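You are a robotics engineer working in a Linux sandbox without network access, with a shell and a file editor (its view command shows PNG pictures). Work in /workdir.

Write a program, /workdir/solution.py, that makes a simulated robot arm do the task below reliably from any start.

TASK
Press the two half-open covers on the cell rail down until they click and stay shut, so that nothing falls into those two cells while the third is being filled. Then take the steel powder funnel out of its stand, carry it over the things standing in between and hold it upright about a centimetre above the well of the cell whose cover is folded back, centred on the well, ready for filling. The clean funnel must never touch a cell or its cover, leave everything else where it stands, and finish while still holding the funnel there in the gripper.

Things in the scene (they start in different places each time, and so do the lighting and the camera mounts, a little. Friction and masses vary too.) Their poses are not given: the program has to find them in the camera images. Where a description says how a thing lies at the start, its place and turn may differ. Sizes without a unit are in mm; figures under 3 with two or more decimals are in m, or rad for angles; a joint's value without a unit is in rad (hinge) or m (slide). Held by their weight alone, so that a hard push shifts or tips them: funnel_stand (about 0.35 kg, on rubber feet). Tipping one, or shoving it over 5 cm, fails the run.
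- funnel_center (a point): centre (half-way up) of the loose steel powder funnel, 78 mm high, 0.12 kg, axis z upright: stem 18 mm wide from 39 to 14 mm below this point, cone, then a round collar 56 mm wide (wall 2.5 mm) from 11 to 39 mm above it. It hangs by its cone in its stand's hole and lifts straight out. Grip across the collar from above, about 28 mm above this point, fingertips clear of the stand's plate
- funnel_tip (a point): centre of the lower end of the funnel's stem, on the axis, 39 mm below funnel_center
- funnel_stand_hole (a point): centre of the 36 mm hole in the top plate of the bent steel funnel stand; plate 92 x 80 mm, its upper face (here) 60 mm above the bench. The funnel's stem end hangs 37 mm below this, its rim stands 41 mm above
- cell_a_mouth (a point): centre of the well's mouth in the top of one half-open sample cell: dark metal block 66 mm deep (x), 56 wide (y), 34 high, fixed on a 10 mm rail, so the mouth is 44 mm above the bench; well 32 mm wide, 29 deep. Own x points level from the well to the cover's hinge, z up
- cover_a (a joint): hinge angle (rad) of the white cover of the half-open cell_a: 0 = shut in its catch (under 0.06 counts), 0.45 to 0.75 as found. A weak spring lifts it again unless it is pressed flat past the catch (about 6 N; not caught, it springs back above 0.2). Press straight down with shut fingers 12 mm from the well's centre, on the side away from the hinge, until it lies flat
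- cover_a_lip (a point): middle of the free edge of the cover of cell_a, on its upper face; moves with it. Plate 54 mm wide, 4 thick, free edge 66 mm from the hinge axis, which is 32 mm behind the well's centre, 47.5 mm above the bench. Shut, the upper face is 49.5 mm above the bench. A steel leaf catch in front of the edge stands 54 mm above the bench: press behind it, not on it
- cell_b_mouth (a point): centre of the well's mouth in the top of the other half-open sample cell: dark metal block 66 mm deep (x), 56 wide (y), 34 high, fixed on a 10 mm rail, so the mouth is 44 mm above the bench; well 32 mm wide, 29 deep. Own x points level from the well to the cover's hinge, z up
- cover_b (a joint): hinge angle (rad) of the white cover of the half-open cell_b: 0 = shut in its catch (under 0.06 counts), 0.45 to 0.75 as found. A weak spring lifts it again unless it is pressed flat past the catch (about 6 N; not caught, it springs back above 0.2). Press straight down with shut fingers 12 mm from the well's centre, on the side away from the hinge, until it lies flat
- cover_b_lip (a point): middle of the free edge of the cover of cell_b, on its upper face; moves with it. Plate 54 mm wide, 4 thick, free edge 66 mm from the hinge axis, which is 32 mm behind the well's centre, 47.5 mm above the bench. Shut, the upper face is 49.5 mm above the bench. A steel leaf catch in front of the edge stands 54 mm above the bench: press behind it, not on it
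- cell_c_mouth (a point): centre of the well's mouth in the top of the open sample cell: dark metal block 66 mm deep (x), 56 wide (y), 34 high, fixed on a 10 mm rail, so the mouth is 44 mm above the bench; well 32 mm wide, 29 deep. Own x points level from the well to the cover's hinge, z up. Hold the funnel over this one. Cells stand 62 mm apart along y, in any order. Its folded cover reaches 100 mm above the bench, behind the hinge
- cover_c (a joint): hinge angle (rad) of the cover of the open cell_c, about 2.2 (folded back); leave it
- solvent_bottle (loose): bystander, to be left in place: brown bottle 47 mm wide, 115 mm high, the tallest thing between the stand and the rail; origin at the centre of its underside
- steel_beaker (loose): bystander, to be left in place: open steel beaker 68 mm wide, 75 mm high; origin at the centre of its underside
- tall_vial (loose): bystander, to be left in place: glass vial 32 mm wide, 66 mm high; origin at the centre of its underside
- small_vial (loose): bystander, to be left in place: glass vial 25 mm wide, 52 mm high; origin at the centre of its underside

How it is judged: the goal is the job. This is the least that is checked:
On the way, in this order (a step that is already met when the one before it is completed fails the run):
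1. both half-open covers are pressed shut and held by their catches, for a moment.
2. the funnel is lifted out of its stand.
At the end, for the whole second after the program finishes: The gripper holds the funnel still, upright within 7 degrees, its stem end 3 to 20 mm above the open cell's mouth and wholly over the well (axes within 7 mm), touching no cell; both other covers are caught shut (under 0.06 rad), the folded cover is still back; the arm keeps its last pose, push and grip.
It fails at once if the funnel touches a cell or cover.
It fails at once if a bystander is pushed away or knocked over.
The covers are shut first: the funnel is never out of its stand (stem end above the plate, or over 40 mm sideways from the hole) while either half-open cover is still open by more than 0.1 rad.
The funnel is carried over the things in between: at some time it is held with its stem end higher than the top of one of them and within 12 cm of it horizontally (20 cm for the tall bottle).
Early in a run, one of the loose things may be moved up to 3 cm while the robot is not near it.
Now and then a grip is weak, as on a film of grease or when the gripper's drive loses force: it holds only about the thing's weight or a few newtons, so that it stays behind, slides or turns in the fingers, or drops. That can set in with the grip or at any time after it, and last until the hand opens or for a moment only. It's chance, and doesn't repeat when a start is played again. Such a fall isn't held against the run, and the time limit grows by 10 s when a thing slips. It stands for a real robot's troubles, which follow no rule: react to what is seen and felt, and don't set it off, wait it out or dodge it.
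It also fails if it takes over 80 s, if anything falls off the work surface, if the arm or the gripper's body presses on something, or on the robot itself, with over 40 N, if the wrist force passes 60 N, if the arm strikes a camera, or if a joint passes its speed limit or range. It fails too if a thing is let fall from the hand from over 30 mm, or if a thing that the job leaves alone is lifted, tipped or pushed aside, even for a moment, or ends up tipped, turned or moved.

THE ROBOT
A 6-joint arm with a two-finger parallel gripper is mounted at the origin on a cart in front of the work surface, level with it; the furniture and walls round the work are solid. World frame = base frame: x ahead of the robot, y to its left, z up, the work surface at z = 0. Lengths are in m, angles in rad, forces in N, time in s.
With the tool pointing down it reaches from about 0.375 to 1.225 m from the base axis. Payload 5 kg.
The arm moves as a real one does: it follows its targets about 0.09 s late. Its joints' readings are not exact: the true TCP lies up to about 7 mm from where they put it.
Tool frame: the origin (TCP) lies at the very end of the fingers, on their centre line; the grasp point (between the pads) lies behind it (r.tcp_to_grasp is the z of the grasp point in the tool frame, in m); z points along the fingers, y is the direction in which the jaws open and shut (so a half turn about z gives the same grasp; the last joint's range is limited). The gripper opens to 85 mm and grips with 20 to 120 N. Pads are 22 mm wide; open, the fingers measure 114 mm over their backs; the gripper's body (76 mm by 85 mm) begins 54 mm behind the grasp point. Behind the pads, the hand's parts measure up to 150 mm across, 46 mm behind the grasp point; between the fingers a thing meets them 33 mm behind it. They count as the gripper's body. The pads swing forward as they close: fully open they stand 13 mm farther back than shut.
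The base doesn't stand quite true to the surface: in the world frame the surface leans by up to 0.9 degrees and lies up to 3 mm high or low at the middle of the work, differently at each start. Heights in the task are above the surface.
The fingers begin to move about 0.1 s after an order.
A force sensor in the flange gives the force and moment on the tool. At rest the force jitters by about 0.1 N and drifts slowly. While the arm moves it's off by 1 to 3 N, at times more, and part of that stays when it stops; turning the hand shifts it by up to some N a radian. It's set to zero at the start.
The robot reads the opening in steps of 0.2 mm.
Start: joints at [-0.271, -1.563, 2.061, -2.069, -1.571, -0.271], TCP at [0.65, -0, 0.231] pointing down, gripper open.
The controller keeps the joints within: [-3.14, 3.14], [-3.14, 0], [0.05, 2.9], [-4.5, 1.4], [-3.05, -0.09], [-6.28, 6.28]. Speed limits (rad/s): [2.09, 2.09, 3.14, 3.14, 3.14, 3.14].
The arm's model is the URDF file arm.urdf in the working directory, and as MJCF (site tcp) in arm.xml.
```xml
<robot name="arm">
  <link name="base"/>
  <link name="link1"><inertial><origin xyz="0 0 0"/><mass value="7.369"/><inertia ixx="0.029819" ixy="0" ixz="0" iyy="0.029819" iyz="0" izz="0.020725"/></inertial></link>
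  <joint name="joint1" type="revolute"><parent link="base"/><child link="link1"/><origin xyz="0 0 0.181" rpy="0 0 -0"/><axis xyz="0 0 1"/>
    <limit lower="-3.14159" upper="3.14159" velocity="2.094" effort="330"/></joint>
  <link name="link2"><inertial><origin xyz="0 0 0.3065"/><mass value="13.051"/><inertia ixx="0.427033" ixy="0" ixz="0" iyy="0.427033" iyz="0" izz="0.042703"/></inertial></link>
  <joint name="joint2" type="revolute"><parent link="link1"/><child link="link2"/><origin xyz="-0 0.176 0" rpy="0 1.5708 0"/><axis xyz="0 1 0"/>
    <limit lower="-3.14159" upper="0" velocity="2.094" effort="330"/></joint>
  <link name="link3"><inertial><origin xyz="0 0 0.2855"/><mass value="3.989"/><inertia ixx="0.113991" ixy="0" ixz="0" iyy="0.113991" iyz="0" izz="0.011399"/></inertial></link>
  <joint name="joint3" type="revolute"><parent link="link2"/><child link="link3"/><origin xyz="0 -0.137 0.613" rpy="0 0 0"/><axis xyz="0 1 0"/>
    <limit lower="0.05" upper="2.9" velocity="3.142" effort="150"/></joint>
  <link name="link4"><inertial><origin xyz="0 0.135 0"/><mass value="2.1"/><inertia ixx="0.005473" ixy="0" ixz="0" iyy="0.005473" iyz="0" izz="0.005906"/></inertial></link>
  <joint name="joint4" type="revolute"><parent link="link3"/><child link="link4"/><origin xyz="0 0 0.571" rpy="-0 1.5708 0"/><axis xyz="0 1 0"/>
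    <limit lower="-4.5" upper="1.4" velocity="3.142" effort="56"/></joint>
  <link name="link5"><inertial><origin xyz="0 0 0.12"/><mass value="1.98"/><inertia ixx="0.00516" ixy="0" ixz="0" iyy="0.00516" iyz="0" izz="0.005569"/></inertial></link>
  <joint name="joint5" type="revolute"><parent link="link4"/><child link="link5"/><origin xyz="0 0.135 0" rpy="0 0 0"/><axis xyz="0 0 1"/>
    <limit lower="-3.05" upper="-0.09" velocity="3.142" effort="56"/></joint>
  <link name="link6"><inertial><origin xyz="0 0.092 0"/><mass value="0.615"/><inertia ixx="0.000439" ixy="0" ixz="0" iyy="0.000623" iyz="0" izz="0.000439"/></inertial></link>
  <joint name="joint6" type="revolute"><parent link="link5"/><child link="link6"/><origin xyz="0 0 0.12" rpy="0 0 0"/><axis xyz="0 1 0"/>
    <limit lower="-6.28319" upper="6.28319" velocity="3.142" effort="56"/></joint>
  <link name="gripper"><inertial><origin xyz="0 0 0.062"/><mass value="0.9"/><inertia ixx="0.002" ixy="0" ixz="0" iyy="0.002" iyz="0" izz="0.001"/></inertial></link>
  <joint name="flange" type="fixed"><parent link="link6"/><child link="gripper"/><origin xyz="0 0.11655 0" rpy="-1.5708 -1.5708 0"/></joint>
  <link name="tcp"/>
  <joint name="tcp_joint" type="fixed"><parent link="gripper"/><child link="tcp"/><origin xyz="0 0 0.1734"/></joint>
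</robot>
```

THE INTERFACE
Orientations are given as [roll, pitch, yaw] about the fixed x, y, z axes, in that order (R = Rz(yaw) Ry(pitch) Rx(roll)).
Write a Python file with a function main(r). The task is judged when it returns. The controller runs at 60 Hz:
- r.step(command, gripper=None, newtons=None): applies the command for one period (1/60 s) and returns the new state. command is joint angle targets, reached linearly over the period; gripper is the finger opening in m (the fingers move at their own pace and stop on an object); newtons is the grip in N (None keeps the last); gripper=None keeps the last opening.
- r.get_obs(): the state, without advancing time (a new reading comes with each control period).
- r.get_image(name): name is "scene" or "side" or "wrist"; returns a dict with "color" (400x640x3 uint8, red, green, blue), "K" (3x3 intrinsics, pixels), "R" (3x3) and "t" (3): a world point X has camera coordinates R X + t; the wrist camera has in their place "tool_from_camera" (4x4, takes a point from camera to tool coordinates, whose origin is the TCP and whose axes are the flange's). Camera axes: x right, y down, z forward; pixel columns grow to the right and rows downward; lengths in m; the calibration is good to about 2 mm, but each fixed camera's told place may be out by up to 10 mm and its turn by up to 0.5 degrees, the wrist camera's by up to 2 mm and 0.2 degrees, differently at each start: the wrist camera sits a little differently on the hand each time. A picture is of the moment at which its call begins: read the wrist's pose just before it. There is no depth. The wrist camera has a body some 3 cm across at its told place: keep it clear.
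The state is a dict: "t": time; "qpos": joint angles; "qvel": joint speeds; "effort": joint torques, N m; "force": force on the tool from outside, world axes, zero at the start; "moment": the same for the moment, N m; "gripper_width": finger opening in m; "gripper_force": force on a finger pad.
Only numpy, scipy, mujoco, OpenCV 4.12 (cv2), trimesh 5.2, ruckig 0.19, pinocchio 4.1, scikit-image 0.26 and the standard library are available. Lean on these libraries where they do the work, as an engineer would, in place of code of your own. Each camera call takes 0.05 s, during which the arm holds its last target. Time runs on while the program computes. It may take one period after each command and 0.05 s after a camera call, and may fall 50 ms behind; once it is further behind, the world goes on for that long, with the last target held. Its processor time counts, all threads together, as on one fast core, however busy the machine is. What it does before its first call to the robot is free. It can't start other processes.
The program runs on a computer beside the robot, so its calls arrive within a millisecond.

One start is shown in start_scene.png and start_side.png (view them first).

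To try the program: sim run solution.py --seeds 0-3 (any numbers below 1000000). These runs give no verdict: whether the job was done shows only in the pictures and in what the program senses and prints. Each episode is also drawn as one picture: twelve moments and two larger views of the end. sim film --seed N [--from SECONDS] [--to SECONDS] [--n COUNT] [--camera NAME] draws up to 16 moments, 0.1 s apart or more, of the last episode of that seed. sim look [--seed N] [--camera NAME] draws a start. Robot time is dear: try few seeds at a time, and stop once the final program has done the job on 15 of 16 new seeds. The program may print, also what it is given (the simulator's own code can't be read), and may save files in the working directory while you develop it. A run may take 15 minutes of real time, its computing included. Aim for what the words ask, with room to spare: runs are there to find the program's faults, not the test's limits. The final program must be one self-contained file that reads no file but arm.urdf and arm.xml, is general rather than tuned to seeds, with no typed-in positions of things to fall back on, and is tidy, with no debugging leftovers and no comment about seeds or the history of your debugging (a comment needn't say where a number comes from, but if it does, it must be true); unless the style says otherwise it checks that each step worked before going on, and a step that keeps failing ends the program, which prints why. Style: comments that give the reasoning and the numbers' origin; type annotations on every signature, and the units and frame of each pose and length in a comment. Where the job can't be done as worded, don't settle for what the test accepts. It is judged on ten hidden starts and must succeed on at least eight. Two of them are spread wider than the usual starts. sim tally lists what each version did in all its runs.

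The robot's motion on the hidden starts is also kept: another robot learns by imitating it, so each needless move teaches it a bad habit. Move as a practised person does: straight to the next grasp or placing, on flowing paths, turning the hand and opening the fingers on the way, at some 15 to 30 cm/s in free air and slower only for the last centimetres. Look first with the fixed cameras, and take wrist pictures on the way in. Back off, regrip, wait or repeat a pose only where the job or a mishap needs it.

```bash
cd /workdir; ls -la; cat arm.xml; sim --help; nproc
```

View /workdir/start_scene.png

View /workdir/start_side.png

```text
total 760
drwxr-xr-x  3 agent agent   4096 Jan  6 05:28 .
drwxr-xr-x 23 root  root    4096 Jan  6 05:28 ..
-rw-r--r--  1 agent agent   2861 Jan  1  1970 arm.urdf
-rw-r--r--  1 agent agent   1916 Jan  1  1970 arm.xml
drwxr-xr-x  2 agent agent   4096 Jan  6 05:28 pics
-rw-r--r--  1 agent agent 419574 Jan  1  1970 start_scene.png
-rw-r--r--  1 agent agent 331955 Jan  1  1970 start_side.png
<mujoco model="arm">
  <compiler angle="radian" eulerseq="XYZ"/>
  <worldbody>
    <body name="link1" pos="0 0 0.181" euler="0 0 -0">
      <joint name="joint1" axis="0 0 1" range="-3.14159 3.14159" armature="7.38"/>
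      <inertial pos="0 0 0" mass="7.369" fullinertia="0.029819 0.029819 0.020725 0 0 0"/>
      <body name="link2" pos="-0 0.176 0" euler="0 1.5708 0">
        <joint name="joint2" axis="0 1 0" range="-3.14159 0" armature="7.38"/>
        <inertial pos="0 0 0.3065" mass="13.051" fullinertia="0.427033 0.427033 0.042703 0 0 0"/>
        <body name="link3" pos="0 -0.137 0.613" euler="0 0 0">
          <joint name="joint3" axis="0 1 0" range="0.05 2.9" armature="2.77"/>
          <inertial pos="0 0 0.2855" mass="3.989" fullinertia="0.113991 0.113991 0.011399 0 0 0"/>
          <body name="link4" pos="0 0 0.571" euler="-0 1.5708 0">
            <joint name="joint4" axis="0 1 0" range="-4.5 1.4" armature="0.847"/>
            <inertial pos="0 0.135 0" mass="2.1" fullinertia="0.005473 0.005473 0.005906 0 0 0"/>
            <body name="link5" pos="0 0.135 0" euler="0 0 0">
              <joint name="joint5" axis="0 0 1" range="-3.05 -0.09" armature="0.839"/>
              <inertial pos="0 0 0.12" mass="1.98" fullinertia="0.00516 0.00516 0.005569 0 0 0"/>
              <body name="link6" pos="0 0 0.12" euler="0 0 0">
                <joint name="joint6" axis="0 1 0" range="-6.28319 6.28319" armature="0.833"/>
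                <inertial pos="0 0.092 0" mass="0.615" fullinertia="0.000439 0.000623 0.000439 0 0 0"/>
                <body name="gripper" pos="0 0.11655 0" euler="-1.5708 -1.5708 0">
                  <inertial pos="0 0 0.062" mass="0.9" diaginertia="0.002 0.002 0.001"/>
                  <site name="tcp" pos="0 0 0.1734"/>
                </body>
              </body>
            </body>
          </body>
        </body>
      </body>
    </body>
  </worldbody>
</mujoco>usage: sim [-h] {run,look,film,tally} ...

positional arguments:
  {run,look,film,tally}

options:
  -h, --help            show this help message and exit
4
```

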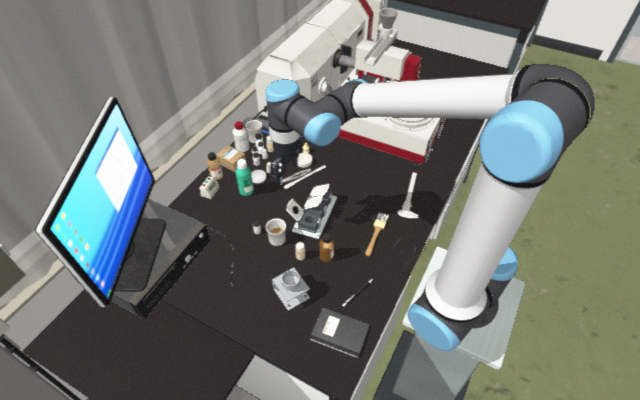

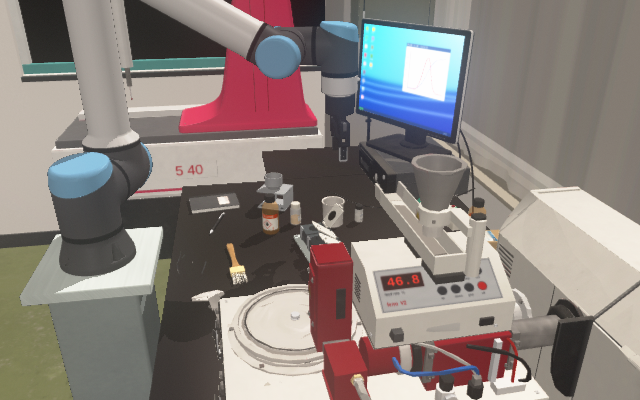

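```bash
cd /workdir; for c in run look film tally; do sim $c --help; done; ls pics; sim look --seed 1; sim look --seed 1 --camera wrist; ls pics; python -c "import matplotlib, PIL; print('ok')"
```

```text
usage: sim run [-h] [--seeds SEEDS] [--film] program

positional arguments:
  program

options:
  -h, --help     show this help message and exit
  --seeds SEEDS
  --film
usage: sim look [-h] [--seed SEED] [--camera CAMERA]

options:
  -h, --help       show this help message and exit
  --seed SEED
  --camera CAMERA
usage: sim film [-h] [--seed SEED] [--from START] [--to STOP] [--n N]
                [--camera CAMERA]

options:
  -h, --help       show this help message and exit
  --seed SEED
  --from START
  --to STOP
  --n N
  --camera CAMERA
usage: sim tally [-h] [program]

positional arguments:
  program

options:
  -h, --help  show this help message and exit
picture: /workdir/pics/look_1.png
picture: /workdir/pics/look_2.png
look_1.png
look_2.png
Traceback (most recent call last):
  File "<string>", line 1, in <module>
    import matplotlib, PIL; print('ok')
    ^^^^^^^^^^^^^^^^^^^^^^
ModuleNotFoundError: No module named 'matplotlib'
```

View /workdir/pics/look_1.png

View /workdir/pics/look_2.png

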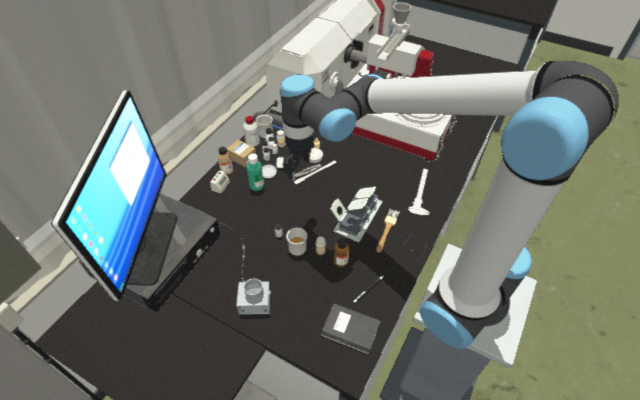

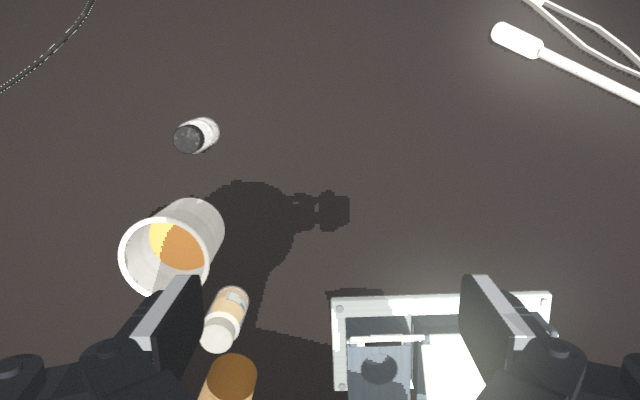

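```bash
cd /workdir; mkdir -p dev data; cat > dev/grab.py <<'E'
import numpy as np, pickle, time, os
def main(r):
    o=r.get_obs()
    d={n:r.get_image(n) for n in ('scene','side','wrist')}
    d['obs']=o
    k=int(time.time()*1000)
    pickle.dump(d,open(f'/workdir/data/s_{k}.pkl','wb'))
    np.set_printoptions(precision=4,suppress=True)
    print(k, r.tcp_to_grasp, [a for a in dir(r) if not a.startswith('_')])
    if len(os.listdir('/workdir/data'))<2:
      print(o)
      for n in ('scene','side','wrist'):
        print(n,{a:b for a,b in d[n].items() if a!='color'})
E
time sim run dev/grab.py --seeds 0; sim run dev/grab.py --seeds 1-7; ls data pics
```

```text
seed 0: ran (1.45 s)
  peaks (forces smoothed over 0.04 s; joint_speed as a share of its limit): {'wrist_N': 0.02, 'joint_speed': 0.0}
  printed:
    1799213393189 -0.0187 ['IKError', 'get_image', 'get_obs', 'step', 'tcp_to_grasp']
    {'t': 0.0, 'qpos': array([-0.271 , -1.5633,  2.0612, -2.0688, -1.5708, -0.271 ]), 'qvel': array([ 0.0006, -0.0002, -0.0015,  0.0003, -0.0012, -0.0001]), 'effort': array([ -0.3923, -42.2324, -41.4117,  -4.1616,  -0.0263,   0.018 ]), 'force': array([0., 0., 0.]), 'moment': array([-0.    , -0.0007,  0.0004]), 'gripper_force': 0.0, 'gripper_width': 0.08544}
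    scene {'K': array([[447.5799,   0.    , 315.1761],
           [  0.    , 447.5799, 208.4248],
           [  0.    ,   0.    ,   1.    ]]), 'R': array([[-0.8928, -0.4501, -0.0188],
           [-0.3387,  0.6982, -0.6307],
           [ 0.297 , -0.5567, -0.7758]]), 't': array([0.4692, 0.2609, 1.409 ])}
    side {'K': array([[532.9186,   0.    , 313.5812],
           [  0.    , 532.9186, 207.6154],
           [  0.    ,   0.    ,   1.    ]]), 'R': array([[ 0.9869, -0.1594, -0.0259],
           [-0.0906, -0.414 , -0.9058],
           [ 0.1337,  0.8962, -0.423 ]]), 't': array([-0.558 ,  0.1151,  1.4122])}
    wrist {'K': array([[433.8255,   0.    , 327.1879],
           [  0.    , 433.8255, 199.3175],
           [  0.    ,   0.    ,   1.    ]]), 'tool_from_camera': array([[ 0.0006, -0.9595, -0.2816,  0.0713],
           [ 1.    ,  0.0004,  0.0008, -0.0021],
           [-0.0006, -0.2816,  0.9595, -0.1416],
           [ 0.    ,  0.    ,  0.    ,  1.    ]])}
1 run
seed 1: ran (1.45 s)
  peaks (forces smoothed over 0.04 s; joint_speed as a share of its limit): {'wrist_N': 0.03, 'joint_speed': 0.0}
  printed:
    1799213403528 -0.0187 ['IKError', 'get_image', 'get_obs', 'step', 'tcp_to_grasp']
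seed 2: ran (1.45 s)
  peaks (forces smoothed over 0.04 s; joint_speed as a share of its limit): {'wrist_N': 0.02, 'joint_speed': 0.0}
  printed:
    1799213405786 -0.0187 ['IKError', 'get_image', 'get_obs', 'step', 'tcp_to_grasp']
seed 3: ran (1.45 s)
  peaks (forces smoothed over 0.04 s; joint_speed as a share of its limit): {'wrist_N': 0.03, 'joint_speed': 0.0}
  printed:
    1799213406249 -0.0187 ['IKError', 'get_image', 'get_obs', 'step', 'tcp_to_grasp']
seed 4: ran (1.45 s)
  peaks (forces smoothed over 0.04 s; joint_speed as a share of its limit): {'wrist_N': 0.03, 'joint_speed': 0.0}
  printed:
    1799213407831 -0.0187 ['IKError', 'get_image', 'get_obs', 'step', 'tcp_to_grasp']
seed 5: ran (1.45 s)
  peaks (forces smoothed over 0.04 s; joint_speed as a share of its limit): {'wrist_N': 0.03, 'joint_speed': 0.0}
  printed:
    1799213416444 -0.0187 ['IKError', 'get_image', 'get_obs', 'step', 'tcp_to_grasp']
seed 6: ran (1.45 s)
  peaks (forces smoothed over 0.04 s; joint_speed as a share of its limit): {'wrist_N': 0.02, 'joint_speed': 0.0}
  printed:
    1799213417859 -0.0187 ['IKError', 'get_image', 'get_obs', 'step', 'tcp_to_grasp']
seed 7: ran (1.45 s)
  peaks (forces smoothed over 0.04 s; joint_speed as a share of its limit): {'wrist_N': 0.04, 'joint_speed': 0.0}
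  printed:
    1799213419377 -0.0187 ['IKError', 'get_image', 'get_obs', 'step', 'tcp_to_grasp']
7 run
data:
s_1799213393189.pkl
s_1799213403528.pkl
s_1799213405786.pkl
s_1799213406249.pkl
s_1799213407831.pkl
s_1799213416444.pkl
s_1799213417859.pkl
s_1799213419377.pkl

pics:
look_1.png
look_2.png

real	0m11.453s
user	0m0.030s
sys	0m0.008s
```

```bash
cd /workdir; i=0; for f in data/s_*.pkl; do mv $f data/start_$i.pkl; i=$((i+1)); done
cat > dev/m.py <<'E'
import pickle,cv2,numpy as np
D=[pickle.load(open(f'data/start_{i}.pkl','rb')) for i in range(8)]
def mont(ims,c):
    return np.vstack([np.hstack(ims[i:i+c]) for i in range(0,len(ims),c)])[:,:,::-1]
cv2.imwrite('pics/a.png',mont([cv2.resize(d['scene']['color'][140:350,200:420],None,fx=2.3,fy=2.3,interpolation=cv2.INTER_CUBIC) for d in D],4))
cv2.imwrite('pics/b.png',mont([d['wrist']['color'] for d in D],2))
cv2.imwrite('pics/c.png',mont([cv2.resize(d['side']['color'][130:310,200:420],None,fx=2.3,fy=2.3,interpolation=cv2.INTER_CUBIC) for d in D],4))
for d in D:
    print([(-d[n]['R'].T@d[n]['t']).round(3) for n in ('scene','side')], d['wrist']['tool_from_camera'][:3,3].round(4), d['wrist']['K'][[0,0,1],[0,2,2]].round(1),d['obs']['qpos'].round(3))
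E
python dev/m.py
```

View /workdir/pics/a.png

View /workdir/pics/b.png

View /workdir/pics/c.png

```text
[array([0.089, 0.813, 1.267]), array([ 0.372, -1.307,  0.687])] [ 0.0713 -0.0021 -0.1416] [433.8 327.2 199.3] [-0.271 -1.563  2.061 -2.069 -1.571 -0.271]
[array([0.122, 0.845, 1.26 ]), array([ 0.399, -1.296,  0.722])] [ 0.0713 -0.0021 -0.1416] [433.8 327.2 199.3] [-0.271 -1.563  2.061 -2.069 -1.571 -0.271]
[array([0.079, 0.814, 1.268]), array([ 0.394, -1.307,  0.7  ])] [ 0.0713 -0.0021 -0.1416] [433.8 327.2 199.3] [-0.271 -1.563  2.061 -2.069 -1.571 -0.271]
[array([0.074, 0.834, 1.26 ]), array([ 0.361, -1.303,  0.701])] [ 0.0713 -0.0021 -0.1416] [433.8 327.2 199.3] [-0.271 -1.563  2.061 -2.069 -1.571 -0.271]
[array([0.111, 0.852, 1.286]), array([ 0.385, -1.295,  0.727])] [ 0.0713 -0.0021 -0.1416] [433.8 327.2 199.3] [-0.271 -1.563  2.061 -2.069 -1.571 -0.271]
[array([0.098, 0.838, 1.267]), array([ 0.399, -1.316,  0.689])] [ 0.0713 -0.0021 -0.1416] [433.8 327.2 199.3] [-0.271 -1.563  2.061 -2.069 -1.571 -0.271]
[array([0.121, 0.852, 1.291]), array([ 0.381, -1.304,  0.724])] [ 0.0713 -0.0021 -0.1416] [433.8 327.2 199.3] [-0.271 -1.563  2.061 -2.069 -1.571 -0.271]
[array([0.065, 0.819, 1.259]), array([ 0.368, -1.326,  0.676])] [ 0.0713 -0.0021 -0.1416] [433.8 327.2 199.3] [-0.271 -1.563  2.061 -2.069 -1.571 -0.271]
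```

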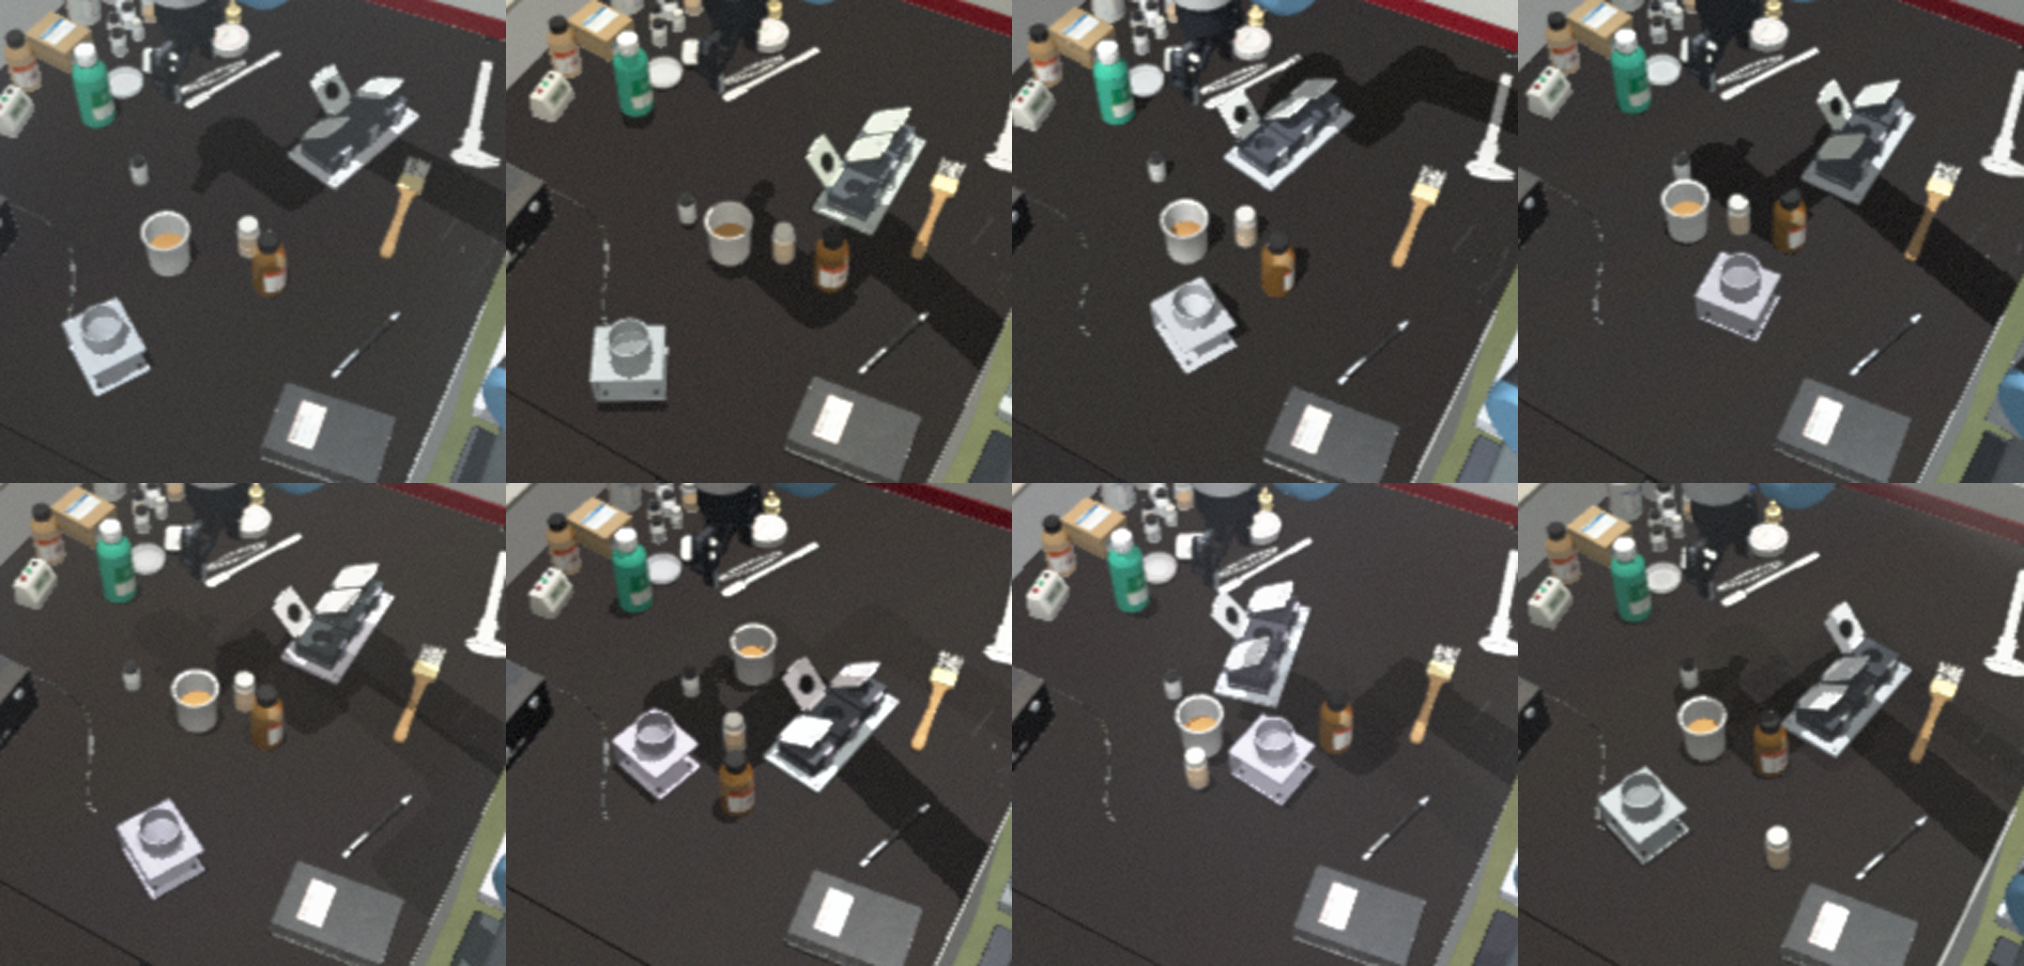

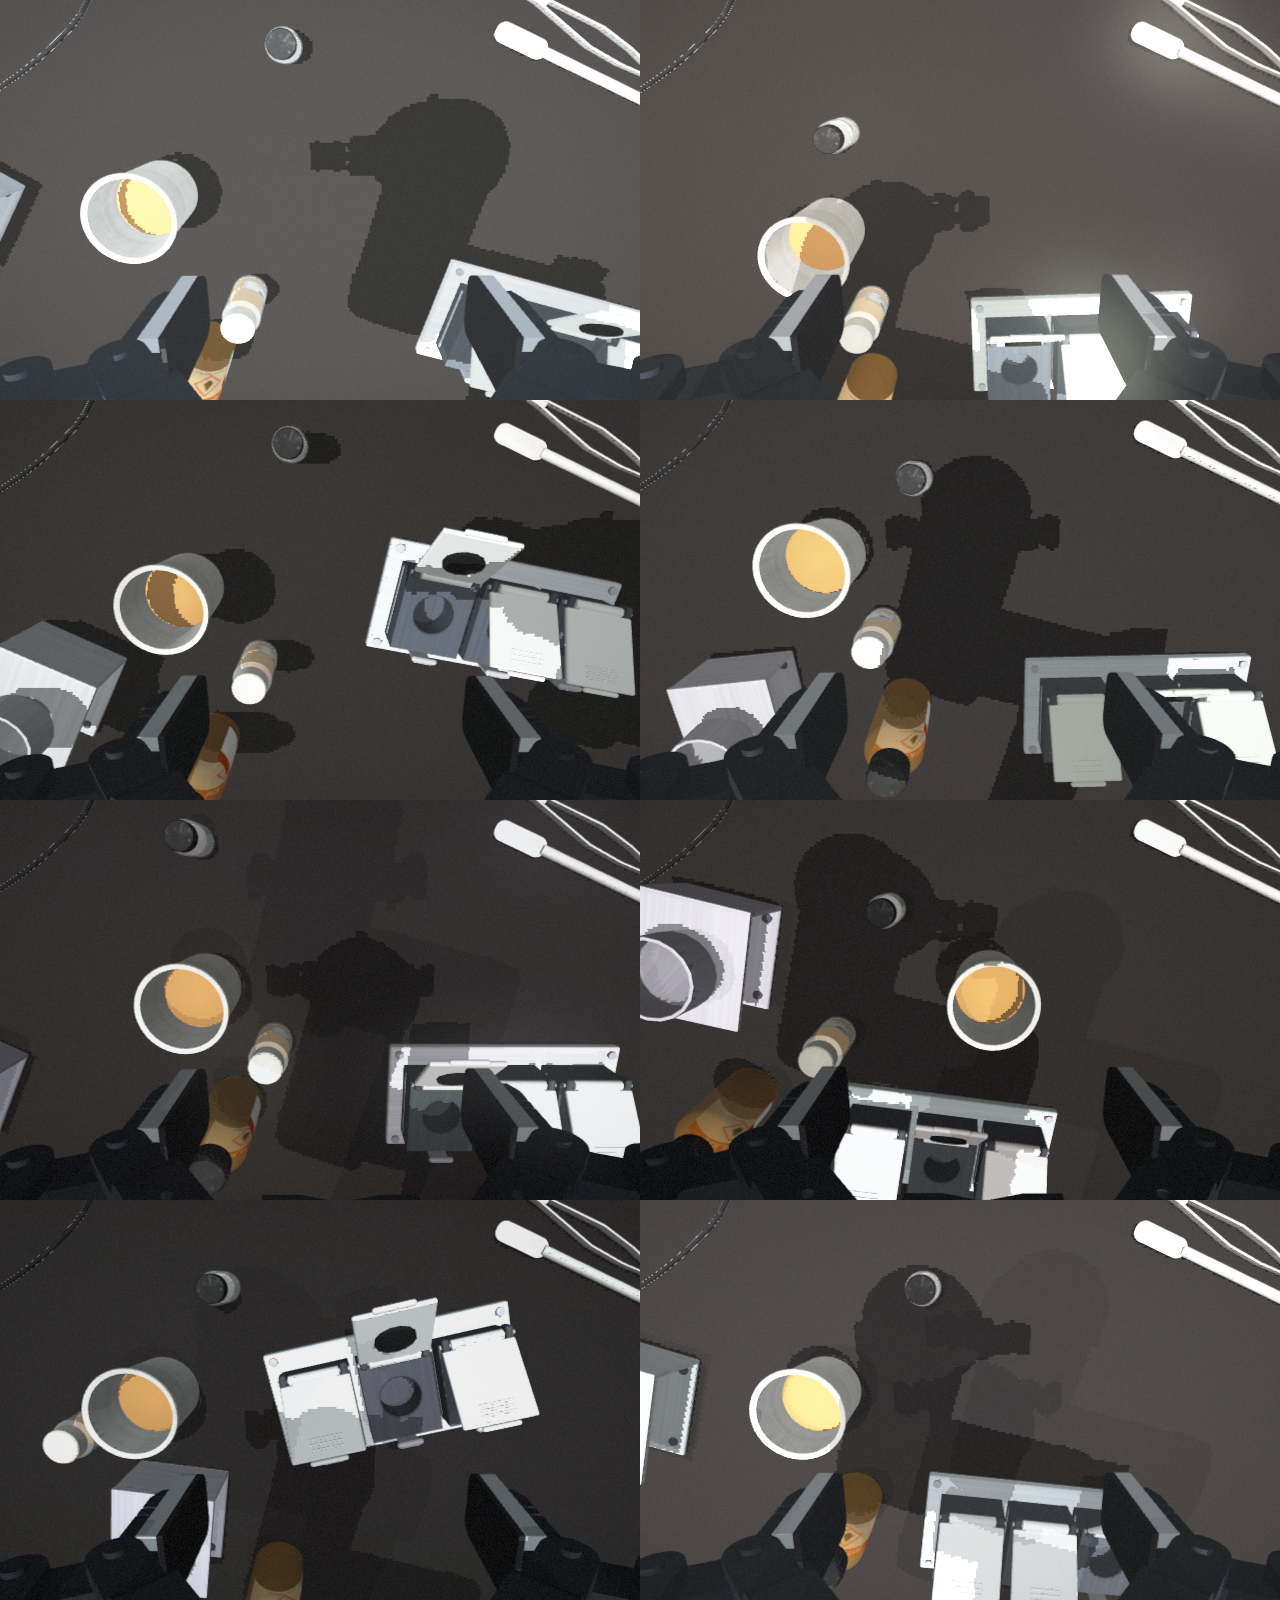

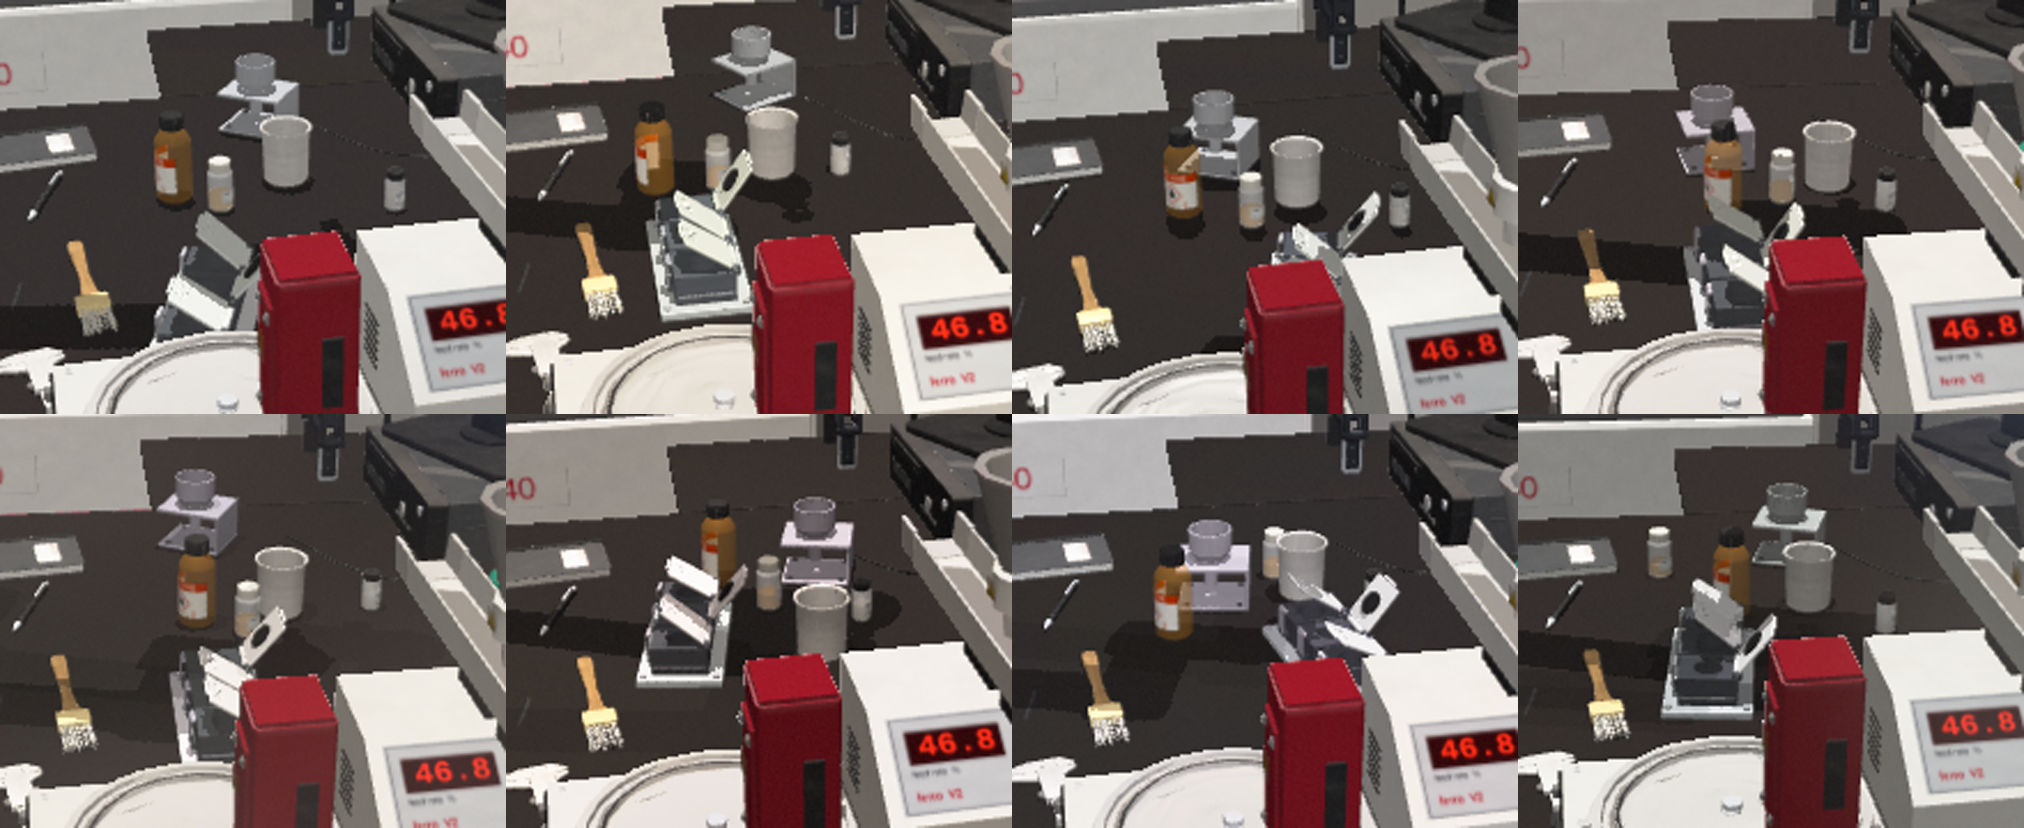

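```bash
cd /workdir; cat > dev/m2.py <<'E'
import pickle,cv2,numpy as np, mujoco
D=[pickle.load(open(f'data/start_{i}.pkl','rb')) for i in range(8)]
m=mujoco.MjModel.from_xml_path('arm.xml');dd=mujoco.MjData(m)
def rect(d,z,c,half,res):
    dd.qpos[:]=d['obs']['qpos'];mujoco.mj_kinematics(m,dd)
    T=np.eye(4);T[:3,:3]=dd.site_xmat[0].reshape(3,3);T[:3,3]=dd.site_xpos[0]
    C=np.linalg.inv(T@d['wrist']['tool_from_camera']);P=d['wrist']['K']@C[:3]
    A=np.array([[0,-res,c[0]+half[0]],[-res,0,c[1]+half[1]],[0,0,z],[0,0,1]])
    print(T.round(3))
    return cv2.warpPerspective(d['wrist']['color'],P@A,(int(2*half[1]/res),int(2*half[0]/res)),flags=cv2.WARP_INVERSE_MAP|cv2.INTER_CUBIC)
a=cv2.resize(D[6]['wrist']['color'][80:290,250:560],None,fx=4,fy=4,interpolation=cv2.INTER_CUBIC)
b=cv2.resize(D[2]['wrist']['color'][110:320,330:640],None,fx=4,fy=4,interpolation=cv2.INTER_CUBIC)
cv2.imwrite('pics/a.png',np.vstack([a,b])[:,:,::-1])
rect(D[6],0.01,(.6,0),(.1,.1),.001)
def bp(d,u,v,z):
    c=d['scene'];o=-c['R'].T@c['t'];w=c['R'].T@np.linalg.solve(c['K'],[u,v,1]);return (o+w*(z-o[2])/w[2]).round(3)
pts={0:[(355,135),(103,322),(268,240)],1:[(870,175),(630,335),(832,232)],2:[(1290,130),(1196,300),(1277,240)],3:[(1860,145),(1741,268),(1790,198)],4:[(338,620),(160,822),(267,695)],5:[(832,725),(655,725),(738,760)],6:[(1262,648),(1276,733),(1337,697)],7:[(1847,695),(1642,790),(1770,720)]}
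for k,p in pts.items():
    print(k,[bp(D[k],200+(u-506*(k%4))/2.3,140+(v-483*(k//4))/2.3,z) for (u,v),z in zip(p,(.03,.101,.115))])
E
python dev/m2.py
```

View /workdir/pics/a.png

```text
[[ 1.    -0.     0.     0.65 ]
 [-0.    -1.    -0.    -0.   ]
 [ 0.     0.    -1.     0.231]
 [ 0.     0.     0.     1.   ]]
0 [array([ 0.455, -0.176,  0.03 ]), array([0.6  , 0.314, 0.101]), array([0.461, 0.114, 0.115])]
1 [array([ 0.467, -0.08 ,  0.03 ]), array([0.597, 0.36 , 0.101]), array([0.444, 0.098, 0.115])]
2 [array([ 0.586, -0.116,  0.03 ]), array([0.524, 0.255, 0.101]), array([0.473, 0.128, 0.115])]
3 [array([ 0.503, -0.139,  0.03 ]), array([0.515, 0.192, 0.101]), array([0.513, 0.064, 0.115])]
4 [array([ 0.516, -0.157,  0.03 ]), array([0.539, 0.326, 0.101]), array([0.513, 0.086, 0.115])]
5 [array([0.469, 0.03 , 0.03 ]), array([0.663, 0.196, 0.101]), array([0.527, 0.198, 0.115])]
6 [array([ 0.634, -0.041,  0.03 ]), array([0.514, 0.135, 0.101]), array([0.462, 0.049, 0.115])]
7 [array([ 0.463, -0.039,  0.03 ]), array([0.606, 0.28 , 0.101]), array([0.508, 0.109, 0.115])]
```

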